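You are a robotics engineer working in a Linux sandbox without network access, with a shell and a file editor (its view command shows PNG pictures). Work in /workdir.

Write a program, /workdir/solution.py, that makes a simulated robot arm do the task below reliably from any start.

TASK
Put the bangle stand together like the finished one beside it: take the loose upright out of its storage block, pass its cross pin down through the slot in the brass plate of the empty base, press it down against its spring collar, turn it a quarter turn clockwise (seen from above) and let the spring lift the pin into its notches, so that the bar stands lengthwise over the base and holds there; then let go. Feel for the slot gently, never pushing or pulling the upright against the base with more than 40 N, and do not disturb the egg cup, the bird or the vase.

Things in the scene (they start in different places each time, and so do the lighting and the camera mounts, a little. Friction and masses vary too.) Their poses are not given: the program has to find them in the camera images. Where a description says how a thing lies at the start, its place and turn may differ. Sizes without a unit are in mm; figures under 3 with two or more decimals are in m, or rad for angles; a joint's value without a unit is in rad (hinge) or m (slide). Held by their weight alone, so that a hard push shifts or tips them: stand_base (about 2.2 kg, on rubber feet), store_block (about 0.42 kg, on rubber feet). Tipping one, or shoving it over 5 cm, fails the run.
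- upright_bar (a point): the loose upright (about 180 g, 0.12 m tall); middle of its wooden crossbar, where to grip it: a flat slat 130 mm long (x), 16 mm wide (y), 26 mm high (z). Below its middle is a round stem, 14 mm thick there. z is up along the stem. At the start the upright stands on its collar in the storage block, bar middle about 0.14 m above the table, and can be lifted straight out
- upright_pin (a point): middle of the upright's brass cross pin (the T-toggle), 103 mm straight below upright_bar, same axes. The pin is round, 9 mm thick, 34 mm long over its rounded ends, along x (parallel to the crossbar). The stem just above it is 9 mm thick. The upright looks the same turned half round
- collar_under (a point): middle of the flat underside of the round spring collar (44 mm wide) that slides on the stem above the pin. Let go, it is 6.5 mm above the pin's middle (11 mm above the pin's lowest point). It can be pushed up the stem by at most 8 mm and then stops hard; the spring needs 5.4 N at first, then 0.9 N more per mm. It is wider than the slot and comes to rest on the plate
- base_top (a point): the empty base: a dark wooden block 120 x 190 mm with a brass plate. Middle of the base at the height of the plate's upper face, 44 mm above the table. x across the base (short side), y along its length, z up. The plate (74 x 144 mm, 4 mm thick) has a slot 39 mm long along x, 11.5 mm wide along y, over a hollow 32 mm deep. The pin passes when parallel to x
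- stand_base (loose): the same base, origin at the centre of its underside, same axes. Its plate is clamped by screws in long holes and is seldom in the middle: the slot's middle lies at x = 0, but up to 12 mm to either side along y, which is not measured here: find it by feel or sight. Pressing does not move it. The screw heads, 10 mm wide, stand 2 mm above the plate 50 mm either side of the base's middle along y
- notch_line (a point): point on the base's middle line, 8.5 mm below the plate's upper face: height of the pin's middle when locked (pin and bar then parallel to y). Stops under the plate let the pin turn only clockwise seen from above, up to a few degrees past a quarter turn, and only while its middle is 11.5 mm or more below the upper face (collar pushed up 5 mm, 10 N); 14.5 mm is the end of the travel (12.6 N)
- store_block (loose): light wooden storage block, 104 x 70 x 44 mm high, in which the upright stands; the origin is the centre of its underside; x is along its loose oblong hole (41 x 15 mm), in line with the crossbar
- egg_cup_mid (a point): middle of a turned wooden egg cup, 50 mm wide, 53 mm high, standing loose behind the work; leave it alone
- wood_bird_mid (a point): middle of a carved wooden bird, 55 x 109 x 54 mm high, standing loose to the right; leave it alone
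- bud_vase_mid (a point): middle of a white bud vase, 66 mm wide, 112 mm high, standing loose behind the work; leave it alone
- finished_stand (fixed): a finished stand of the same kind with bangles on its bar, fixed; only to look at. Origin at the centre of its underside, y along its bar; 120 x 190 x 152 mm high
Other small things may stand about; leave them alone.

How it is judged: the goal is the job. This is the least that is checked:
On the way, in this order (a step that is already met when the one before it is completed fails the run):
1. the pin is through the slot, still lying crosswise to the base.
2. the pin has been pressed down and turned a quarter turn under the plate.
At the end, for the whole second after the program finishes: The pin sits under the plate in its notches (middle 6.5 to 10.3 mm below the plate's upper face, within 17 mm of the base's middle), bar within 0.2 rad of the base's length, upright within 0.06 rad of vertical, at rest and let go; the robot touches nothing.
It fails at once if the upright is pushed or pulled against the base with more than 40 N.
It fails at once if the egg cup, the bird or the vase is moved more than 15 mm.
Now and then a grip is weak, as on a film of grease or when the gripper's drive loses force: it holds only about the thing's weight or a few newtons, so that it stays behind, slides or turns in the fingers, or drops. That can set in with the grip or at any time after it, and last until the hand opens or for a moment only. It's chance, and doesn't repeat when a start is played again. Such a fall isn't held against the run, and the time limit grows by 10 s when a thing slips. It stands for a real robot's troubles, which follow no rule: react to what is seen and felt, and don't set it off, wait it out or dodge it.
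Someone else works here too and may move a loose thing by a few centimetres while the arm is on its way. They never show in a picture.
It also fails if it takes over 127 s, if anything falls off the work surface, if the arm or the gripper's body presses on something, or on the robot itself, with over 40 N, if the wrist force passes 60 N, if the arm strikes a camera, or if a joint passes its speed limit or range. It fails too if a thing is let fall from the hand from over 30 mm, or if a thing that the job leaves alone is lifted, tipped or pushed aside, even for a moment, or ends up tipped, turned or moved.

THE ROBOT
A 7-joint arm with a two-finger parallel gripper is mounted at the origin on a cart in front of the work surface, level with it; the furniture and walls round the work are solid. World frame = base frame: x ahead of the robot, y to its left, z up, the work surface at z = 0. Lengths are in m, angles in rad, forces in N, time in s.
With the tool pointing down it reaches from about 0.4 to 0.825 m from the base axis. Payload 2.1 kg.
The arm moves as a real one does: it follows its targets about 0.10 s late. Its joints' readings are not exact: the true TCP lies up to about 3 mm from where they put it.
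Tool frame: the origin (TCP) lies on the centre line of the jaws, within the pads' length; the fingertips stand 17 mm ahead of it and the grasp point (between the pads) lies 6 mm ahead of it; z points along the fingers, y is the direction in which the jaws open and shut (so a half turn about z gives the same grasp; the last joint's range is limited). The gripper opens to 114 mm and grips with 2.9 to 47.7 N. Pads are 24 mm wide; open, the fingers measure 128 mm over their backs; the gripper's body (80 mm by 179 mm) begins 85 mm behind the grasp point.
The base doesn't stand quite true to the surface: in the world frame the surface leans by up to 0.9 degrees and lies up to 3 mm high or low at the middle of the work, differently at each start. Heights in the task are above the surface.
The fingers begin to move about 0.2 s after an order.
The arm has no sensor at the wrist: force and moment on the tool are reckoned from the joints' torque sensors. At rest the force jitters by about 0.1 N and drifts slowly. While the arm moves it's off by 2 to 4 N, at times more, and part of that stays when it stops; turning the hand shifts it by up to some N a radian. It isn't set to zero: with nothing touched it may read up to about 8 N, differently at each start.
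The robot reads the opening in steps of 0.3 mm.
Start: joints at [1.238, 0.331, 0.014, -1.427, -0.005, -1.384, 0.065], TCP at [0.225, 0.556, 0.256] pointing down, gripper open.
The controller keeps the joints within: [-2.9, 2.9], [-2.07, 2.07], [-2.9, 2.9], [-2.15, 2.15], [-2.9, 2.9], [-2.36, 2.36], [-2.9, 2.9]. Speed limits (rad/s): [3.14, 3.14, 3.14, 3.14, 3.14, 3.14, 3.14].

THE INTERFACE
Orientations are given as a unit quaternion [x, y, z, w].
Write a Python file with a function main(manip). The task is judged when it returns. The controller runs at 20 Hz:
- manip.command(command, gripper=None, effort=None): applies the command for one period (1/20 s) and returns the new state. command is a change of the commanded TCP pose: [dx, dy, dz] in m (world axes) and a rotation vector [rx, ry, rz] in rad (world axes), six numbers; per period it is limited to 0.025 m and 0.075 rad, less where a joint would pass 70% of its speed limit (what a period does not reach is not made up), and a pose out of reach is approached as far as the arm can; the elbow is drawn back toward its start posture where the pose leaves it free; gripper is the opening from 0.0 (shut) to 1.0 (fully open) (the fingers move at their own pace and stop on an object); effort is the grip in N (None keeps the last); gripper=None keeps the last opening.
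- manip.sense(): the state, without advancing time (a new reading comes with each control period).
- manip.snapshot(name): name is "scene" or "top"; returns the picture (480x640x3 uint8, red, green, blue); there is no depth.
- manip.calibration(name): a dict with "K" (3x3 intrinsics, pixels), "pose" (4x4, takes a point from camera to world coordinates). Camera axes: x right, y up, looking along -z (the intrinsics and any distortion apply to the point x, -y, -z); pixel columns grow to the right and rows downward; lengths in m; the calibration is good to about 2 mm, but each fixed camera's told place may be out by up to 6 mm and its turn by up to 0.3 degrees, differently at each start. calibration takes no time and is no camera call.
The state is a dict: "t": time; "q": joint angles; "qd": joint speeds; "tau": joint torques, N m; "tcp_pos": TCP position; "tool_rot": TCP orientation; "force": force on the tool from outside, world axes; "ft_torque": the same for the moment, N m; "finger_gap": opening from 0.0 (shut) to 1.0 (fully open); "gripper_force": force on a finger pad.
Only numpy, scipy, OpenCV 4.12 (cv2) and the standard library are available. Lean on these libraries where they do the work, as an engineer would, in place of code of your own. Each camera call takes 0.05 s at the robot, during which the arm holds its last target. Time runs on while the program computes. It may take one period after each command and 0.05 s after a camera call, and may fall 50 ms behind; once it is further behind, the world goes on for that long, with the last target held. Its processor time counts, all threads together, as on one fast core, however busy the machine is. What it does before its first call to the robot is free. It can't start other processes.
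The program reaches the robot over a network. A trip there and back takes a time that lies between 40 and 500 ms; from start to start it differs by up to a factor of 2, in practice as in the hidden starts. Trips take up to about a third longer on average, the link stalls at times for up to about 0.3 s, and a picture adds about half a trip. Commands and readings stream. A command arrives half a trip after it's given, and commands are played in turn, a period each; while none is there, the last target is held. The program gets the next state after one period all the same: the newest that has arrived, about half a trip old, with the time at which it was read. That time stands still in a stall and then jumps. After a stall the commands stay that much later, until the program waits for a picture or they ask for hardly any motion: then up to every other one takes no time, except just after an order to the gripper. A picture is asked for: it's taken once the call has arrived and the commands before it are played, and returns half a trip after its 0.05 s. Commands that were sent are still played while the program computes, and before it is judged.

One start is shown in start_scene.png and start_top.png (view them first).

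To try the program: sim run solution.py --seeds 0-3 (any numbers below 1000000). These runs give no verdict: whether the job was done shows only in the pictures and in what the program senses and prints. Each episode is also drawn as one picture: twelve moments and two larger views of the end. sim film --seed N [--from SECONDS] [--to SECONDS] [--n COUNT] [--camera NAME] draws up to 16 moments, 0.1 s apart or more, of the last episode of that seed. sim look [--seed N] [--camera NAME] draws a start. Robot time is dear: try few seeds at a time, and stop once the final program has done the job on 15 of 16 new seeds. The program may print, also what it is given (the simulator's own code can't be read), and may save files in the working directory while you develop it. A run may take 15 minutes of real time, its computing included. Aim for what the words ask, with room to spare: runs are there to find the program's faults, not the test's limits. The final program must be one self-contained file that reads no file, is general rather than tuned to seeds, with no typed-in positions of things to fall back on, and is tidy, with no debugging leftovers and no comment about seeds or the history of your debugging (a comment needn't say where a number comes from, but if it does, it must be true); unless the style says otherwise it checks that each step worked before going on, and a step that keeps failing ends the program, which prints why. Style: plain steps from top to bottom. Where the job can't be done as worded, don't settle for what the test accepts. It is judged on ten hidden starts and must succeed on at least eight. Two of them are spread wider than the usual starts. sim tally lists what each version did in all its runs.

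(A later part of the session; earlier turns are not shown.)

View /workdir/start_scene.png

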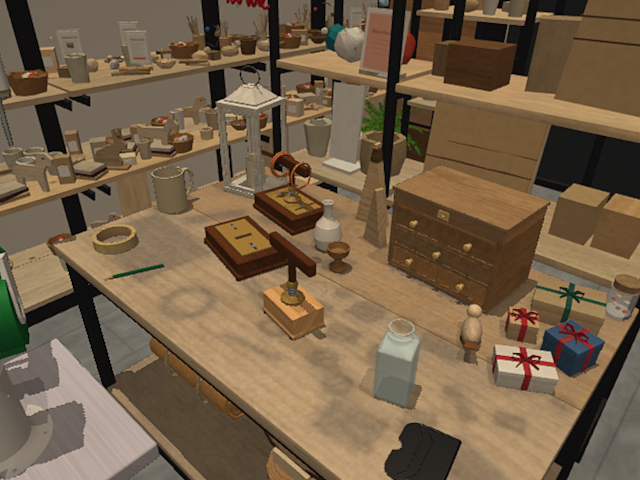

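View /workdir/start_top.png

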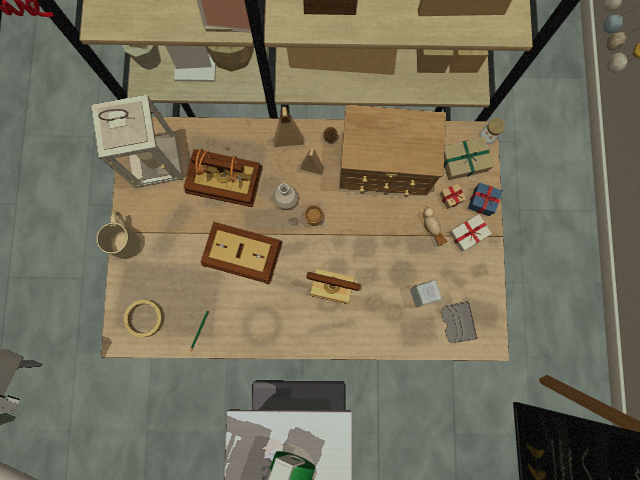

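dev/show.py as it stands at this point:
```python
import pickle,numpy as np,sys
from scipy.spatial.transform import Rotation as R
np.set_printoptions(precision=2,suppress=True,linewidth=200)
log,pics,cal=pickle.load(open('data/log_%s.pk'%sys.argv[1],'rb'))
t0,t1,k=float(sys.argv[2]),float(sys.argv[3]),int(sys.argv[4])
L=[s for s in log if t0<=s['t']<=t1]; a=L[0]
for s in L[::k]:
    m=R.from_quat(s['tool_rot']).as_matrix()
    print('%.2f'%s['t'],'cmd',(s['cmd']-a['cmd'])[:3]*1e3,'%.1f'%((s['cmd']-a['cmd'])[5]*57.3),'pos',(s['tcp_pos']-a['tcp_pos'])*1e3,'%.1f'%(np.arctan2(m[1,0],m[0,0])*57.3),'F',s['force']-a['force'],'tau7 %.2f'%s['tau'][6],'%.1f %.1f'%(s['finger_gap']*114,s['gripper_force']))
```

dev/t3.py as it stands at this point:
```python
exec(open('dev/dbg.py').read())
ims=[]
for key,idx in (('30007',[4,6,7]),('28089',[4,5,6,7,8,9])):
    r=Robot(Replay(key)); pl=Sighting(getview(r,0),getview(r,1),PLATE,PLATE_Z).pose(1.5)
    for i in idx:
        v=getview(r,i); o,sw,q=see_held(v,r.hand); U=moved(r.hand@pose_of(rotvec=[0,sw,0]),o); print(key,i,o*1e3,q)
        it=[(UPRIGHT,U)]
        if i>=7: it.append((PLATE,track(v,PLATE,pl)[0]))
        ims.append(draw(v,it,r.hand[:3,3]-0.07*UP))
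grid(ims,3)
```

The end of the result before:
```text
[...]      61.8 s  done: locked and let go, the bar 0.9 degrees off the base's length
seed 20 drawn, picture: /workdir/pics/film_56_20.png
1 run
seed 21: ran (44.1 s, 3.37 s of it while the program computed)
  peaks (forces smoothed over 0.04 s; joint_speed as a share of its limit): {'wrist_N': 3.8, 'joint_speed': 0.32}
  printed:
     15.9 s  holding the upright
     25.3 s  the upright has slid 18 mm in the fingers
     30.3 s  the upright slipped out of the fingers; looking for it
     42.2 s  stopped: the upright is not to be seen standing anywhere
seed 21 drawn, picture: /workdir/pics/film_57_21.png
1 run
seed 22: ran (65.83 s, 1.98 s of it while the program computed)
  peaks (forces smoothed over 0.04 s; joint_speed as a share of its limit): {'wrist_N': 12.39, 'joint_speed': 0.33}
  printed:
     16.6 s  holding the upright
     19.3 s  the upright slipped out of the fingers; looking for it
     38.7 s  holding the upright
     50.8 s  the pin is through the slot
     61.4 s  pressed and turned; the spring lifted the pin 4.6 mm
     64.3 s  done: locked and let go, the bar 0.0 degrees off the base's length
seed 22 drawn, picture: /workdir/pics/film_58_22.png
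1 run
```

```bash
cd /workdir; sim film --seed 21 --from 24 --to 31 --n 12
```

View /workdir/pics/film_57_21.png

```text
picture: /workdir/pics/part_2_21.png
```

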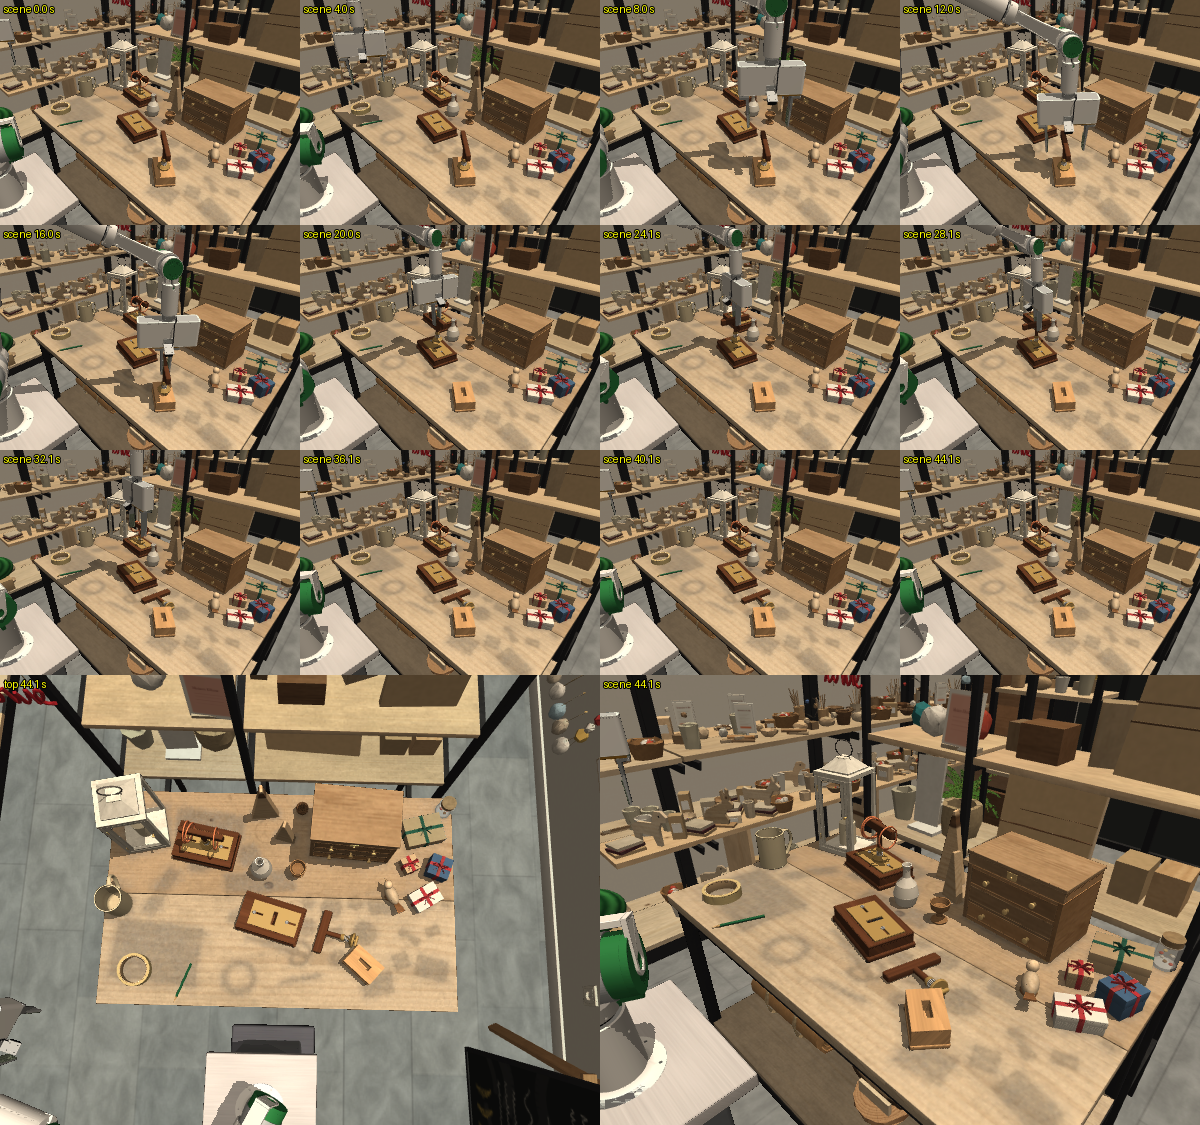

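```bash
cd /workdir; cat solution.py dev/wrap.py > dev/try.py; sim run dev/try.py --seeds 21 | tee dev/out.txt; K=$(grep -o 'log [0-9]*' dev/out.txt | cut -c5-)
cat > dev/t3.py <<'E'
exec(open('dev/dbg.py').read())
ims=[]
for key in sys.argv[1:]:
    r=Robot(Replay(key))
    for i in range(5,len(r.manip.pics)-1):
        v=getview(r,i)
        if r.gap>0.0165: continue
        o,sw,q=v.held(r.hand); U=moved(r.hand@pose_of(rotvec=[0,sw,0]),o); print(key,i,o*1e3,'%.1f %.2f'%(sw*57.3,q))
        ims.append(draw(v,[(UPRIGHT,U)],r.hand[:3,3]-0.05*UP,5,55))
grid(ims[:12],3)
E
python3 dev/t3.py $K 63809
```

View /workdir/dev/z.png

```text
seed 21: ran (97.51 s, 1.62 s of it while the program computed)
  peaks (forces smoothed over 0.04 s; joint_speed as a share of its limit): {'wrist_N': 41.9, 'joint_speed': 0.33}
  printed:
    log 07646
     16.3 s  holding the upright
     25.6 s  the upright has slid 18 mm in the fingers
     36.6 s  the pin met the plate; feeling for the slot
     48.5 s  the upright has swung 19 degrees in the fingers
     48.5 s  the upright has slid 6 mm in the fingers
     62.0 s  the pin met the plate; feeling for the slot
     80.9 s  the pin is through the slot
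     92.3 s  pressed and turned; the spring lifted the pin 6.0 mm
     96.0 s  done: locked and let go, the bar 0.4 degrees off the base's length
seed 21 drawn, picture: /workdir/pics/film_59_21.png
1 run
07646 5 [1.9 1.7 2.9] 0.3 0.89
07646 6 [1.9 1.7 3. ] 0.2 0.76
07646 7 [-18.7  14.2  -4.5] 4.0 0.29
07646 8 [-1.2  8.   9.4] 1.2 0.65
07646 9 [ 0.9  9.8 13.3] 19.4 0.58
07646 10 [-3.1 10.8 10.4] 18.6 0.55
07646 11 [-2.5 10.8 10.4] 19.8 0.71
07646 12 [-3.  10.7 10.4] 18.6 0.56
07646 13 [-2.7 10.9 10.1] 19.4 0.77
63809 5 [-0.7  1.7  1.6] -0.3 0.63
63809 6 [-2.   0.5 -2.1] 0.7 0.70
63809 9 [0.  1.  1.5] 0.2 0.68
63809 10 [0.3 0.9 1.6] 0.3 0.63
63809 11 [-0.3  0.8  0.9] 0.2 0.75
63809 12 [0.7 0.  1.1] 0.3 0.78
63809 13 [ 4.5 -5.   2.1] 0.7 0.77
63809 14 [ 4.9 -4.8  2.2] 1.1 0.60
```

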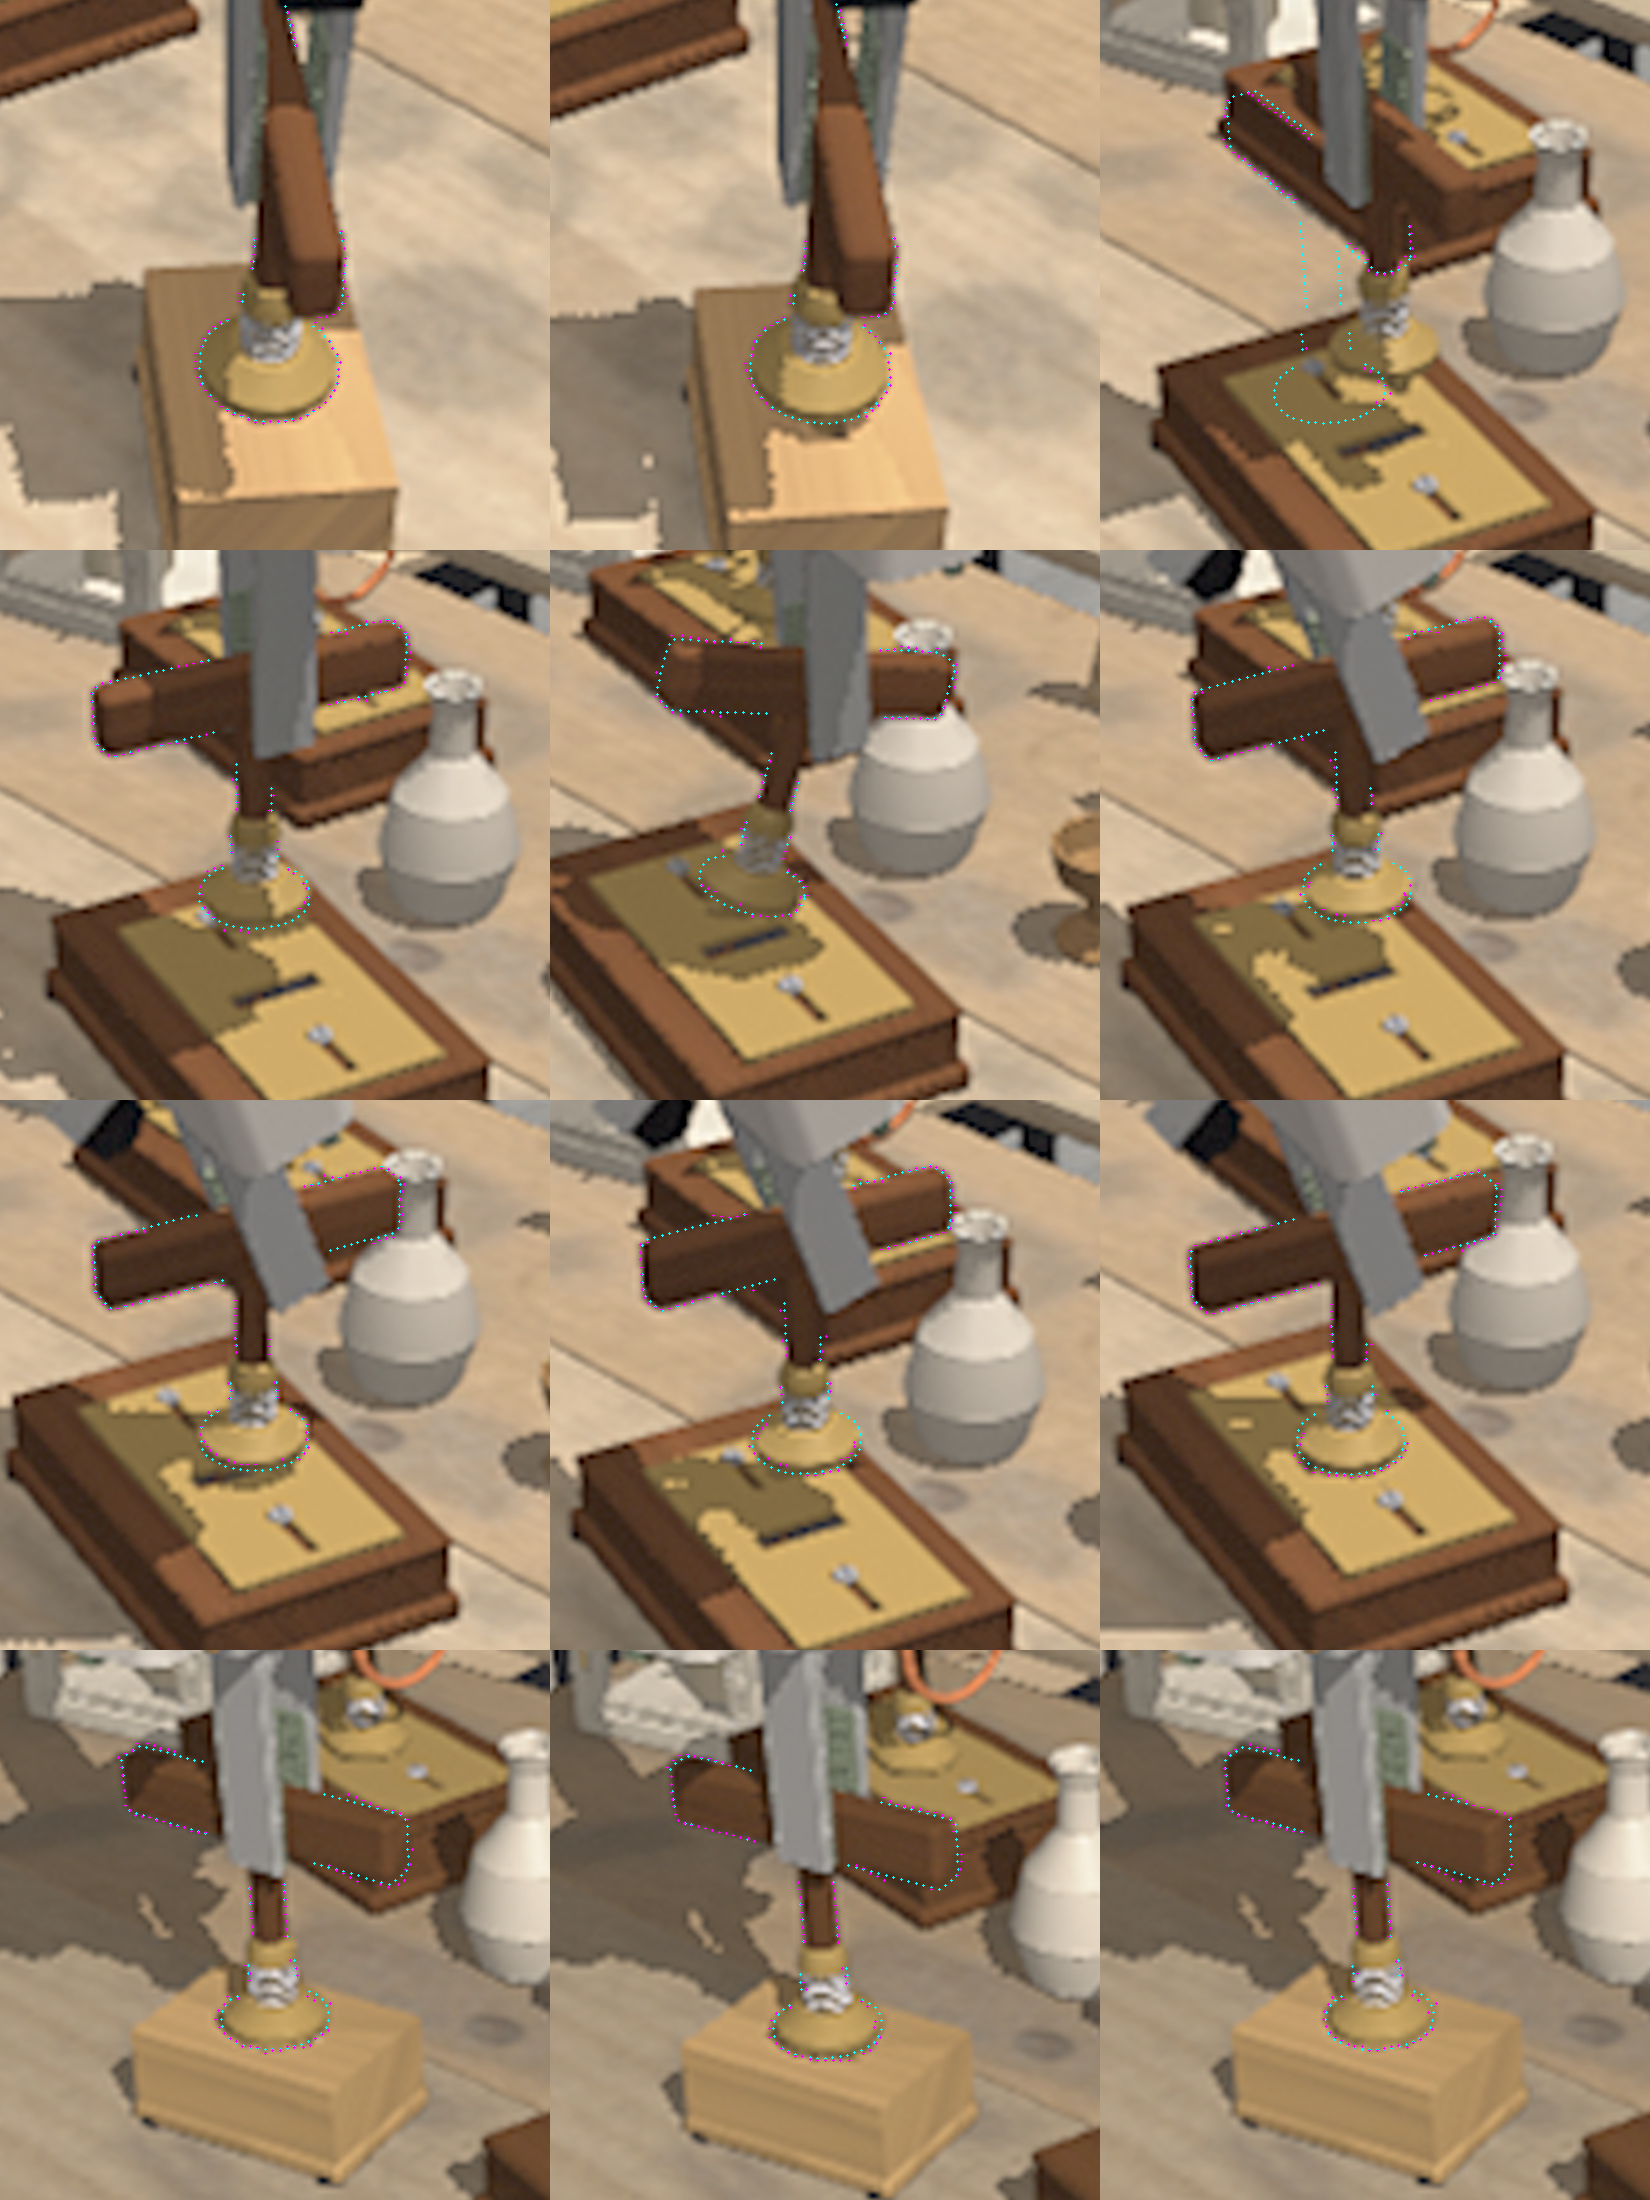

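```bash
cd /workdir; python3 dev/show.py 07646 29 50 8 | cut -c1-130; echo; python3 dev/show.py 07646 55 82 8| cut -c1-130
```

```text
29.01 cmd [0. 0. 0.] 0.0 pos [0. 0. 0.] -15.9 F [0. 0. 0.] tau7 0.70 15.8 45.0
29.41 cmd [0. 0. 0.] 0.0 pos [-0.  0.  0.] -15.9 F [ 0.09 -0.06 -0.09] tau7 0.77 15.8 45.0
29.80 cmd [0. 0. 0.] 0.0 pos [-0.    0.01  0.  ] -15.9 F [ 0.2   0.01 -0.02] tau7 0.64 15.8 45.0
30.21 cmd [-0.07  0.02 -0.14] -0.0 pos [-0.    0.01  0.  ] -15.9 F [ 0.16 -0.1   0.07] tau7 0.67 15.8 45.0
30.61 cmd [-1.77  0.56 -3.69] -0.3 pos [ 0.04 -0.04 -0.07] -15.9 F [0.11 0.15 2.5 ] tau7 0.78 15.8 45.0
31.01 cmd [-1.77  0.56 -3.69] -0.3 pos [ 0.23 -0.11 -0.14] -15.9 F [-0.07 -0.03  4.57] tau7 0.61 15.8 45.0
31.41 cmd [-1.77  0.56 -3.69] -0.3 pos [ 0.3  -0.16 -0.15] -15.9 F [-0.57  0.3   5.02] tau7 0.73 15.8 45.0
31.80 cmd [-1.77  0.56 -3.69] -0.3 pos [ 0.55 -0.21 -0.18] -15.9 F [-1.39 -0.28  4.45] tau7 0.91 15.8 45.0
32.21 cmd [-1.86  0.59 -3.82] -0.3 pos [ 0.61 -0.22 -0.19] -15.9 F [-1.68 -0.1   4.97] tau7 0.87 15.8 45.0
32.61 cmd [-4.14  1.35 -7.18] -0.5 pos [ 0.65 -0.23 -0.2 ] -16.0 F [-1.53 -0.16  5.06] tau7 0.90 15.8 45.0
33.01 cmd [-4.14  1.35 -7.18] -0.5 pos [ 0.84 -0.42 -0.32] -16.2 F [-1.45  1.25  9.98] tau7 0.76 15.8 45.0
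33.40 cmd [-4.14  1.35 -7.18] -0.5 pos [ 0.84 -0.44 -0.32] -16.2 F [-1.43  1.39  9.71] tau7 0.76 15.8 45.0
33.81 cmd [-4.14  1.35 -7.18] -0.5 pos [ 0.83 -0.46 -0.32] -16.2 F [-1.39  1.65  9.47] tau7 0.61 15.8 45.0
34.21 cmd [-4.14  1.35 -7.18] -0.5 pos [ 0.82 -0.48 -0.32] -16.2 F [-1.4   1.66  9.67] tau7 0.68 15.8 45.0
34.61 cmd [-4.14  1.35 -8.68] -0.5 pos [ 0.82 -0.49 -0.32] -16.3 F [-1.46  1.77  9.65] tau7 0.68 15.8 45.0
35.01 cmd [ -4.14   1.35 -11.08] -0.5 pos [ 1.21 -0.7  -0.41] -16.3 F [-1.71  1.54  9.19] tau7 0.77 15.8 45.0
35.41 cmd [ -4.14   1.35 -13.48] -0.5 pos [ 2.02 -1.05 -0.56] -16.3 F [-0.57  2.09 10.23] tau7 0.60 15.8 45.0
35.81 cmd [ -4.14   1.35 -15.88] -0.5 pos [ 4.04 -2.05 -1.  ] -16.4 F [-0.99  3.09 13.92] tau7 0.63 15.8 45.0
36.21 cmd [ -4.14   1.35 -17.38] -0.5 pos [ 5.95 -2.65 -1.46] -16.4 F [-1.17  3.75 16.78] tau7 0.54 15.8 45.0
36.60 cmd [ -4.14   1.35 -17.3 ] -0.5 pos [ 7.11 -2.99 -1.73] -16.4 F [ 0.46  3.22 17.26] tau7 0.46 15.8 45.0
37.00 cmd [ -4.14   1.35 -12.72] -0.5 pos [ 7.11 -3.03 -1.73] -16.4 F [ 0.47  3.19 17.54] tau7 0.45 15.8 45.0
37.40 cmd [ -4.12   1.38 -10.27] -0.5 pos [ 6.11 -2.75 -1.44] -16.4 F [3.09 2.42 8.76] tau7 0.55 15.8 45.0
37.81 cmd [ -3.55   1.98 -10.27] -0.5 pos [ 6.13 -2.75 -1.4 ] -16.4 F [2.65 2.06 7.71] tau7 0.68 15.8 45.0
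38.20 cmd [ -2.28   3.33 -10.27] -0.5 pos [ 6.29 -2.64 -1.41] -16.5 F [3.46 2.07 7.57] tau7 0.53 15.8 45.0
38.61 cmd [ -0.46   5.26 -10.27] -0.5 pos [ 6.68 -2.45 -1.44] -16.6 F [4.12 1.38 7.5 ] tau7 0.43 15.8 45.0
39.01 cmd [  1.71   7.57 -10.27] -0.5 pos [ 7.43 -2.5  -1.51] -16.8 F [3.44 1.46 8.39] tau7 0.38 15.8 45.0
39.40 cmd [  4.    10.   -10.27] -0.5 pos [ 8.26 -2.07 -1.58] -16.8 F [ 2.15 -1.57  8.83] tau7 0.68 15.8 45.0
39.81 cmd [  6.14  12.27 -10.27] -0.5 pos [ 9.36 -1.19 -1.7 ] -16.9 F [ 0.01 -0.19  9.75] tau7 0.62 15.8 45.0
40.21 cmd [  7.9   14.14 -10.27] -0.5 pos [11.05 -0.56 -1.93] -17.0 F [ 0.11 -2.51 10.56] tau7 0.83 15.8 45.0
40.61 cmd [  9.09  15.4  -10.27] -0.5 pos [12.43 -0.25 -2.13] -17.0 F [-0.41 -2.95 10.23] tau7 0.78 15.8 45.0
41.00 cmd [  9.57  15.9  -10.27] -0.5 pos [13.25 -0.13 -2.28] -17.0 F [-0.41 -2.65 10.97] tau7 0.68 15.8 44.9
41.41 cmd [  8.57   4.86 -10.27] -0.5 pos [13.38 -0.07 -2.29] -17.0 F [-0.82 -2.79 11.15] tau7 0.55 15.8 45.0
41.81 cmd [  8.18   1.92 -10.27] -0.5 pos [14.78 -2.79 -2.64] -17.0 F [1.61 1.75 7.76] tau7 0.60 15.8 44.8
42.20 cmd [  9.6   -0.29 -13.25] -0.5 pos [14.92 -2.68 -2.67] -16.6 F [2.52 1.73 9.4 ] tau7 0.48 15.8 44.9
42.61 cmd [  9.86  -0.66 -13.77] -0.5 pos [17.78 -5.04 -3.47] -17.0 F [ 4.26  1.52 10.02] tau7 0.30 15.8 45.0
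43.01 cmd [  9.86  -0.66 -14.97] -0.5 pos [17.81 -5.07 -3.47] -17.0 F [3.72 1.47 9.46] tau7 0.45 15.8 45.0
43.41 cmd [  9.86  -0.66 -17.37] -0.5 pos [19.26 -5.69 -3.9 ] -17.0 F [4.83 0.8  8.77] tau7 0.27 15.8 45.0
43.80 cmd [  9.86  -0.66 -19.77] -0.5 pos [21.34 -7.09 -4.62] -17.1 F [5.16 2.82 7.95] tau7 0.23 15.8 45.0
44.21 cmd [  9.86  -0.66 -22.17] -0.5 pos [25.29 -8.46 -6.12] -17.1 F [5.61 1.24 8.05] tau7 0.40 15.8 45.0
44.61 cmd [  9.86  -0.66 -22.77] -0.5 pos [26.88 -8.88 -6.82] -17.1 F [ 6.81  0.95 10.1 ] tau7 0.40 15.8 45.0
45.01 cmd [  9.86  -0.66 -23.07] -0.5 pos [27.26 -9.04 -7.01] -17.1 F [ 6.79  0.72 10.91] tau7 0.51 15.8 45.0
45.41 cmd [  9.86  -0.66 -23.07] -0.5 pos [27.53 -9.16 -7.14] -17.2 F [ 7.24 -1.37 10.62] tau7 0.60 15.8 45.0
45.80 cmd [  9.86  -0.66 -23.07] -0.5 pos [27.53 -9.2  -7.15] -17.2 F [ 7.59 -1.21 10.76] tau7 0.59 15.8 45.0
46.21 cmd [  9.86  -0.66 -23.07] -0.5 pos [27.56 -9.19 -7.16] -17.2 F [ 7.4  -1.11 10.64] tau7 0.53 15.8 45.0
46.61 cmd [  9.86  -0.66 -23.07] -0.5 pos [27.56 -9.19 -7.16] -17.2 F [ 7.13 -1.27 10.63] tau7 0.63 15.8 45.0
47.01 cmd [  9.86  -0.66 -23.07] -0.5 pos [27.57 -9.19 -7.16] -17.2 F [ 7.02 -1.39 10.6 ] tau7 0.61 15.8 45.0
47.41 cmd [  9.86  -0.66 -23.07] -0.5 pos [27.58 -9.19 -7.16] -17.2 F [ 7.04 -1.43 10.6 ] tau7 0.64 15.8 45.0
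47.81 cmd [  9.86  -0.66 -23.07] -0.5 pos [27.58 -9.19 -7.16] -17.2 F [ 6.98 -1.36 10.5 ] tau7 0.66 15.8 45.0
48.61 cmd [  9.81  -0.65 -22.92] -0.5 pos [27.74 -9.24 -7.24] -17.2 F [ 6.84 -2.11 10.11] tau7 0.82 15.8 45.0
49.01 cmd [  6.54  -0.28 -12.34] -0.5 pos [27.62 -9.23 -7.3 ] -17.2 F [ 8.79  0.07 10.08] tau7 0.32 15.8 45.0
49.41 cmd [1.24 0.37 4.53] -0.5 pos [16.16 -5.59 -4.14] -17.1 F [ 7.47  0.23 -6.17] tau7 0.31 15.8 45.0
49.81 cmd [-0.49  0.59  9.91] -0.5 pos [-2.67  1.65 -1.92] -16.9 F [  7.03   1.18 -25.68] tau7 0.10 15.8 45.0

55.01 cmd [0. 0. 0.] 0.0 pos [0. 0. 0.] -16.1 F [0. 0. 0.] tau7 0.21 15.8 45.0
55.41 cmd [0. 0. 0.] 0.0 pos [-0.32 -1.3  -1.82] -16.2 F [ 1.66  1.11 -0.26] tau7 -0.10 15.8 45.0
55.81 cmd [0. 0. 0.] 0.0 pos [-0.33 -1.57 -1.91] -16.2 F [1.32 1.55 1.02] tau7 -0.14 15.8 45.0
56.21 cmd [0. 0. 0.] 0.0 pos [-0.34 -2.01 -1.95] -16.2 F [0.94 1.57 1.3 ] tau7 -0.04 15.8 45.0
56.61 cmd [-0.72  0.23 -0.38] 0.0 pos [-0.44 -1.88 -1.96] -16.2 F [0.68 1.17 1.48] tau7 0.09 15.8 45.0
57.01 cmd [-1.17  0.38 -0.62] 0.0 pos [-0.42 -1.9  -2.07] -16.2 F [0.76 0.92 3.75] tau7 0.13 15.8 45.0
57.41 cmd [-1.17  0.38 -0.62] 0.0 pos [-0.28 -1.8  -2.14] -16.1 F [0.81 0.73 4.65] tau7 0.03 15.8 45.0
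57.81 cmd [-1.17  0.38 -0.62] 0.0 pos [-0.29 -1.73 -2.13] -16.0 F [0.71 0.72 4.7 ] tau7 0.02 15.8 45.0
58.21 cmd [-1.17  0.38 -0.62] 0.0 pos [-0.34 -1.62 -2.11] -15.9 F [1.03 0.4  4.83] tau7 0.25 15.8 45.0
58.61 cmd [-2.15  0.39 -1.  ] -0.3 pos [-0.39 -1.59 -2.11] -15.8 F [0.92 0.45 5.35] tau7 0.15 15.8 45.0
59.01 cmd [-2.38  0.39 -1.08] -0.3 pos [-0.74 -1.68 -2.08] -16.1 F [1.65 0.35 5.1 ] tau7 0.19 15.8 45.0
59.41 cmd [-2.38  0.39 -1.08] -0.3 pos [-0.85 -1.7  -2.1 ] -16.2 F [2.59 0.36 5.59] tau7 0.09 15.8 45.0
59.81 cmd [-2.38  0.39 -1.08] -0.3 pos [-0.86 -1.71 -2.09] -16.2 F [2.66 0.41 5.82] tau7 0.16 15.8 45.0
60.21 cmd [-2.38  0.39 -1.08] -0.3 pos [-0.88 -1.71 -2.09] -16.2 F [2.49 0.48 5.76] tau7 0.07 15.8 45.0
60.60 cmd [-2.38  0.39 -1.68] -0.3 pos [-0.89 -1.72 -2.09] -16.2 F [2.64 0.4  5.59] tau7 -0.02 15.8 45.0
61.01 cmd [-2.38  0.39 -4.08] -0.3 pos [-0.78 -1.78 -2.13] -16.3 F [2.35 0.68 6.34] tau7 0.05 15.8 45.0
61.41 cmd [-2.38  0.39 -6.48] -0.3 pos [ 0.23 -1.8  -2.47] -16.2 F [ 0.42  0.36 11.54] tau7 0.21 15.8 45.0
61.81 cmd [-2.38  0.39 -6.78] -0.3 pos [ 1.04 -1.46 -2.7 ] -15.6 F [-1.19 -0.63 16.25] tau7 0.38 15.8 45.0
62.21 cmd [-2.38  0.39 -5.09] -0.3 pos [ 1.02 -1.46 -2.69] -15.6 F [-1.27 -0.47 16.28] tau7 0.26 15.8 45.0
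62.61 cmd [-2.37  0.42 -2.83] -0.3 pos [ 0.66 -1.42 -2.63] -15.6 F [ 0.53 -0.18 15.8 ] tau7 0.04 15.8 45.0
63.00 cmd [-2.14  1.22 -2.83] -0.3 pos [ 0.16 -1.42 -2.49] -15.8 F [ 1.13 -1.17 12.13] tau7 0.34 15.8 45.0
63.41 cmd [-1.62  2.99 -2.83] -0.3 pos [ 0.12 -1.28 -2.46] -15.7 F [ 0.36 -1.79 11.39] tau7 0.55 15.8 45.0
63.81 cmd [-0.88  5.54 -2.83] -0.3 pos [-0.01 -1.09 -2.39] -15.8 F [ 0.45 -2.55 10.04] tau7 0.67 15.8 45.0
64.21 cmd [-0.    8.59 -2.83] -0.3 pos [-0.12 -1.04 -2.34] -16.1 F [ 0.88 -2.3   9.58] tau7 0.48 15.8 45.0
64.61 cmd [ 0.93 11.79 -2.83] -0.3 pos [ 0.12 -0.56 -2.37] -16.2 F [ 0.67 -3.08 10.37] tau7 0.54 15.8 45.0
65.01 cmd [ 1.8  14.79 -2.83] -0.3 pos [ 0.48  0.8  -2.41] -16.2 F [ 0.27 -4.77 12.06] tau7 0.54 15.8 45.0
65.41 cmd [ 2.52 17.26 -2.83] -0.3 pos [ 0.94  3.08 -2.45] -16.2 F [ 1.26 -4.68 10.99] tau7 0.53 15.8 45.0
65.81 cmd [ 3.   18.92 -2.83] -0.3 pos [ 1.4   5.4  -2.48] -16.2 F [ 0.47 -2.76 11.64] tau7 0.42 15.8 45.0
66.21 cmd [ 2.58 16.77 -2.83] -0.3 pos [ 1.71  6.95 -2.51] -16.2 F [ 1.18 -2.69 10.82] tau7 0.28 15.8 45.0
66.61 cmd [ 0.84  8.68 -2.83] -0.3 pos [ 2.17  6.52 -2.63] -16.0 F [-0.65 -1.18 12.75] tau7 0.37 15.8 45.0
67.01 cmd [ 0.65  8.11 -2.83] -0.3 pos [ 2.21  6.21 -2.62] -15.6 F [-0.67 -1.33 10.59] tau7 0.38 15.8 45.0
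67.41 cmd [ 0.23  6.79 -2.83] -0.3 pos [ 2.18  6.04 -2.62] -15.6 F [-0.45 -1.21 11.1 ] tau7 0.34 15.8 45.0
67.81 cmd [-0.4   4.82 -2.83] -0.3 pos [ 2.08  5.99 -2.6 ] -15.5 F [-0.03 -0.69 10.84] tau7 0.37 15.8 45.0
68.21 cmd [-1.21  2.29 -2.83] -0.3 pos [ 1.88  5.43 -2.59] -15.8 F [ 0.32  0.41 11.93] tau7 0.14 15.8 45.0
68.61 cmd [-2.15 -0.65 -2.83] -0.3 pos [ 1.43  4.45 -2.57] -16.3 F [ 1.62  0.4  10.67] tau7 0.10 15.8 45.0
69.01 cmd [-3.16 -3.84 -2.83] -0.3 pos [ 1.07  3.61 -2.55] -16.3 F [ 2.47  1.46 10.56] tau7 -0.02 15.8 45.0
69.41 cmd [-4.2  -7.09 -2.83] -0.3 pos [ 0.45  1.04 -2.48] -16.3 F [2.58 2.31 8.82] tau7 -0.04 15.8 45.0
69.81 cmd [ -5.21 -10.23  -2.83] -0.3 pos [-0.43 -2.28 -2.43] -16.3 F [3.09 2.39 8.92] tau7 -0.17 15.8 45.1
70.21 cmd [ -6.12 -13.08  -2.83] -0.3 pos [-2.44 -7.38 -3.17] -16.2 F [1.96 1.88 8.69] tau7 -0.03 15.8 45.0
70.61 cmd [ -6.89 -15.48  -2.83] -0.3 pos [-2.84 -8.51 -3.17] -16.2 F [2.26 2.89 7.65] tau7 -0.08 15.8 45.0
71.01 cmd [-4.18 -7.88 -2.83] -0.3 pos [ -3.42 -10.51  -3.14] -16.2 F [2.46 2.59 9.13] tau7 -0.09 15.8 45.0
71.41 cmd [-3.81 -6.83 -2.83] -0.3 pos [-3.21 -9.08 -3.13] -16.4 F [-0.69 -0.06  8.27] tau7 0.49 15.8 45.0
71.81 cmd [-3.81 -6.83 -4.03] -0.3 pos [-3.2  -9.08 -3.13] -16.4 F [-0.67  0.4   8.01] tau7 0.49 15.8 45.0
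72.21 cmd [-3.81 -6.83 -6.43] -0.3 pos [-2.56 -9.23 -3.32] -16.3 F [-2.25 -0.84 11.75] tau7 0.80 15.8 45.0
72.61 cmd [-3.81 -6.83 -8.83] -0.3 pos [-1.61 -9.39 -3.56] -16.3 F [-4.59 -0.79 18.66] tau7 0.72 15.8 45.0
73.41 cmd [-3.48 -5.17 -1.77] -0.3 pos [-1.13 -9.49 -3.74] -16.3 F [-5.55  0.25 22.4 ] tau7 0.69 15.8 45.0
73.81 cmd [-2.71 -1.27 14.85] -0.3 pos [-6.92 -7.43 -3.86] -16.7 F [ 3.54  0.61 -2.62] tau7 0.41 15.8 45.0
74.21 cmd [-2.38  0.39 21.92] -0.3 pos [-4.74 -2.38 13.86] -16.4 F [ 2.26 -0.48 -3.44] tau7 0.17 15.8 45.0
74.61 cmd [-2.38  0.39 21.92] -0.3 pos [-3.39 -1.04 19.43] -16.5 F [ 0.61 -0.68 -3.38] tau7 0.47 15.8 45.0
75.01 cmd [-2.38  0.39 21.92] -0.3 pos [-3.21 -0.73 19.62] -16.5 F [ 0.89 -1.41 -2.86] tau7 0.52 15.8 45.0
75.40 cmd [-2.38  0.39 21.92] -0.3 pos [-3.16 -0.47 19.67] -16.4 F [ 0.08 -1.43 -2.96] tau7 0.67 15.8 45.0
75.81 cmd [-2.3   0.36 21.95] -0.3 pos [-3.14 -1.09 19.71] -16.5 F [ 1.53 -0.84 -2.89] tau7 0.28 15.8 45.0
76.20 cmd [-0.81 -0.15 22.63] -0.0 pos [-2.65 -1.28 19.88] -16.5 F [ 1.49 -1.4  -4.24] tau7 0.29 15.8 45.0
77.13 cmd [-1.05 -0.41 21.36] -0.0 pos [-1.51 -1.65 20.38] -16.2 F [ 0.54 -0.06 -3.42] tau7 0.28 15.8 45.0
77.54 cmd [-4.19 -3.82  4.9 ] -0.0 pos [ 0.63 -1.69 20.41] -16.2 F [ 1.14 -0.49 -1.29] tau7 0.18 15.8 45.0
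77.94 cmd [-4.43 -4.08  3.63] -0.0 pos [-4.86 -5.15  2.15] -16.2 F [ 1.85 -0.53 -1.5 ] tau7 0.01 15.8 45.0
78.33 cmd [-4.43 -4.08  3.63] -0.0 pos [-5.05 -5.54  1.5 ] -16.2 F [ 0.78 -0.91 -1.52] tau7 0.24 15.8 45.0
78.74 cmd [-4.43 -4.08  1.23] -0.0 pos [-5.15 -5.53  0.93] -16.2 F [ 1.25 -0.31 -1.32] tau7 0.22 15.8 45.0
79.14 cmd [-4.43 -4.08 -1.17] -0.0 pos [-5.15 -5.44 -1.49] -16.2 F [ 0.94  0.73 -1.13] tau7 0.24 15.8 45.0
79.53 cmd [-4.43 -4.08 -3.57] -0.0 pos [-4.99 -5.88 -3.48] -16.1 F [0.06 0.23 1.19] tau7 0.23 15.8 45.0
79.94 cmd [-4.43 -4.08 -5.97] -0.0 pos [-6.6  -6.29 -7.44] -16.2 F [-1.28 -1.92 -0.3 ] tau7 0.45 15.8 45.0
80.34 cmd [-4.43 -4.08 -8.37] -0.0 pos [-6.14 -6.42 -9.23] -16.3 F [-1.06 -1.85 -0.42] tau7 0.28 15.8 45.0
81.14 cmd [ -4.43  -4.08 -10.27] -0.0 pos [ -5.6   -6.44 -11.81] -16.3 F [-2.9  -3.28 -1.9 ] tau7 0.58 15.8 45.0
81.54 cmd [ -4.43  -4.08 -12.27] -0.0 pos [ -5.01  -6.61 -12.77] -16.3 F [-1.84 -2.69 -1.43] tau7 0.39 15.8 45.0
81.94 cmd [ -4.43  -4.08 -14.27] -0.0 pos [ -4.02  -6.68 -13.47] -16.2 F [-2.62 -2.5   3.59] tau7 0.55 15.8 45.0
```

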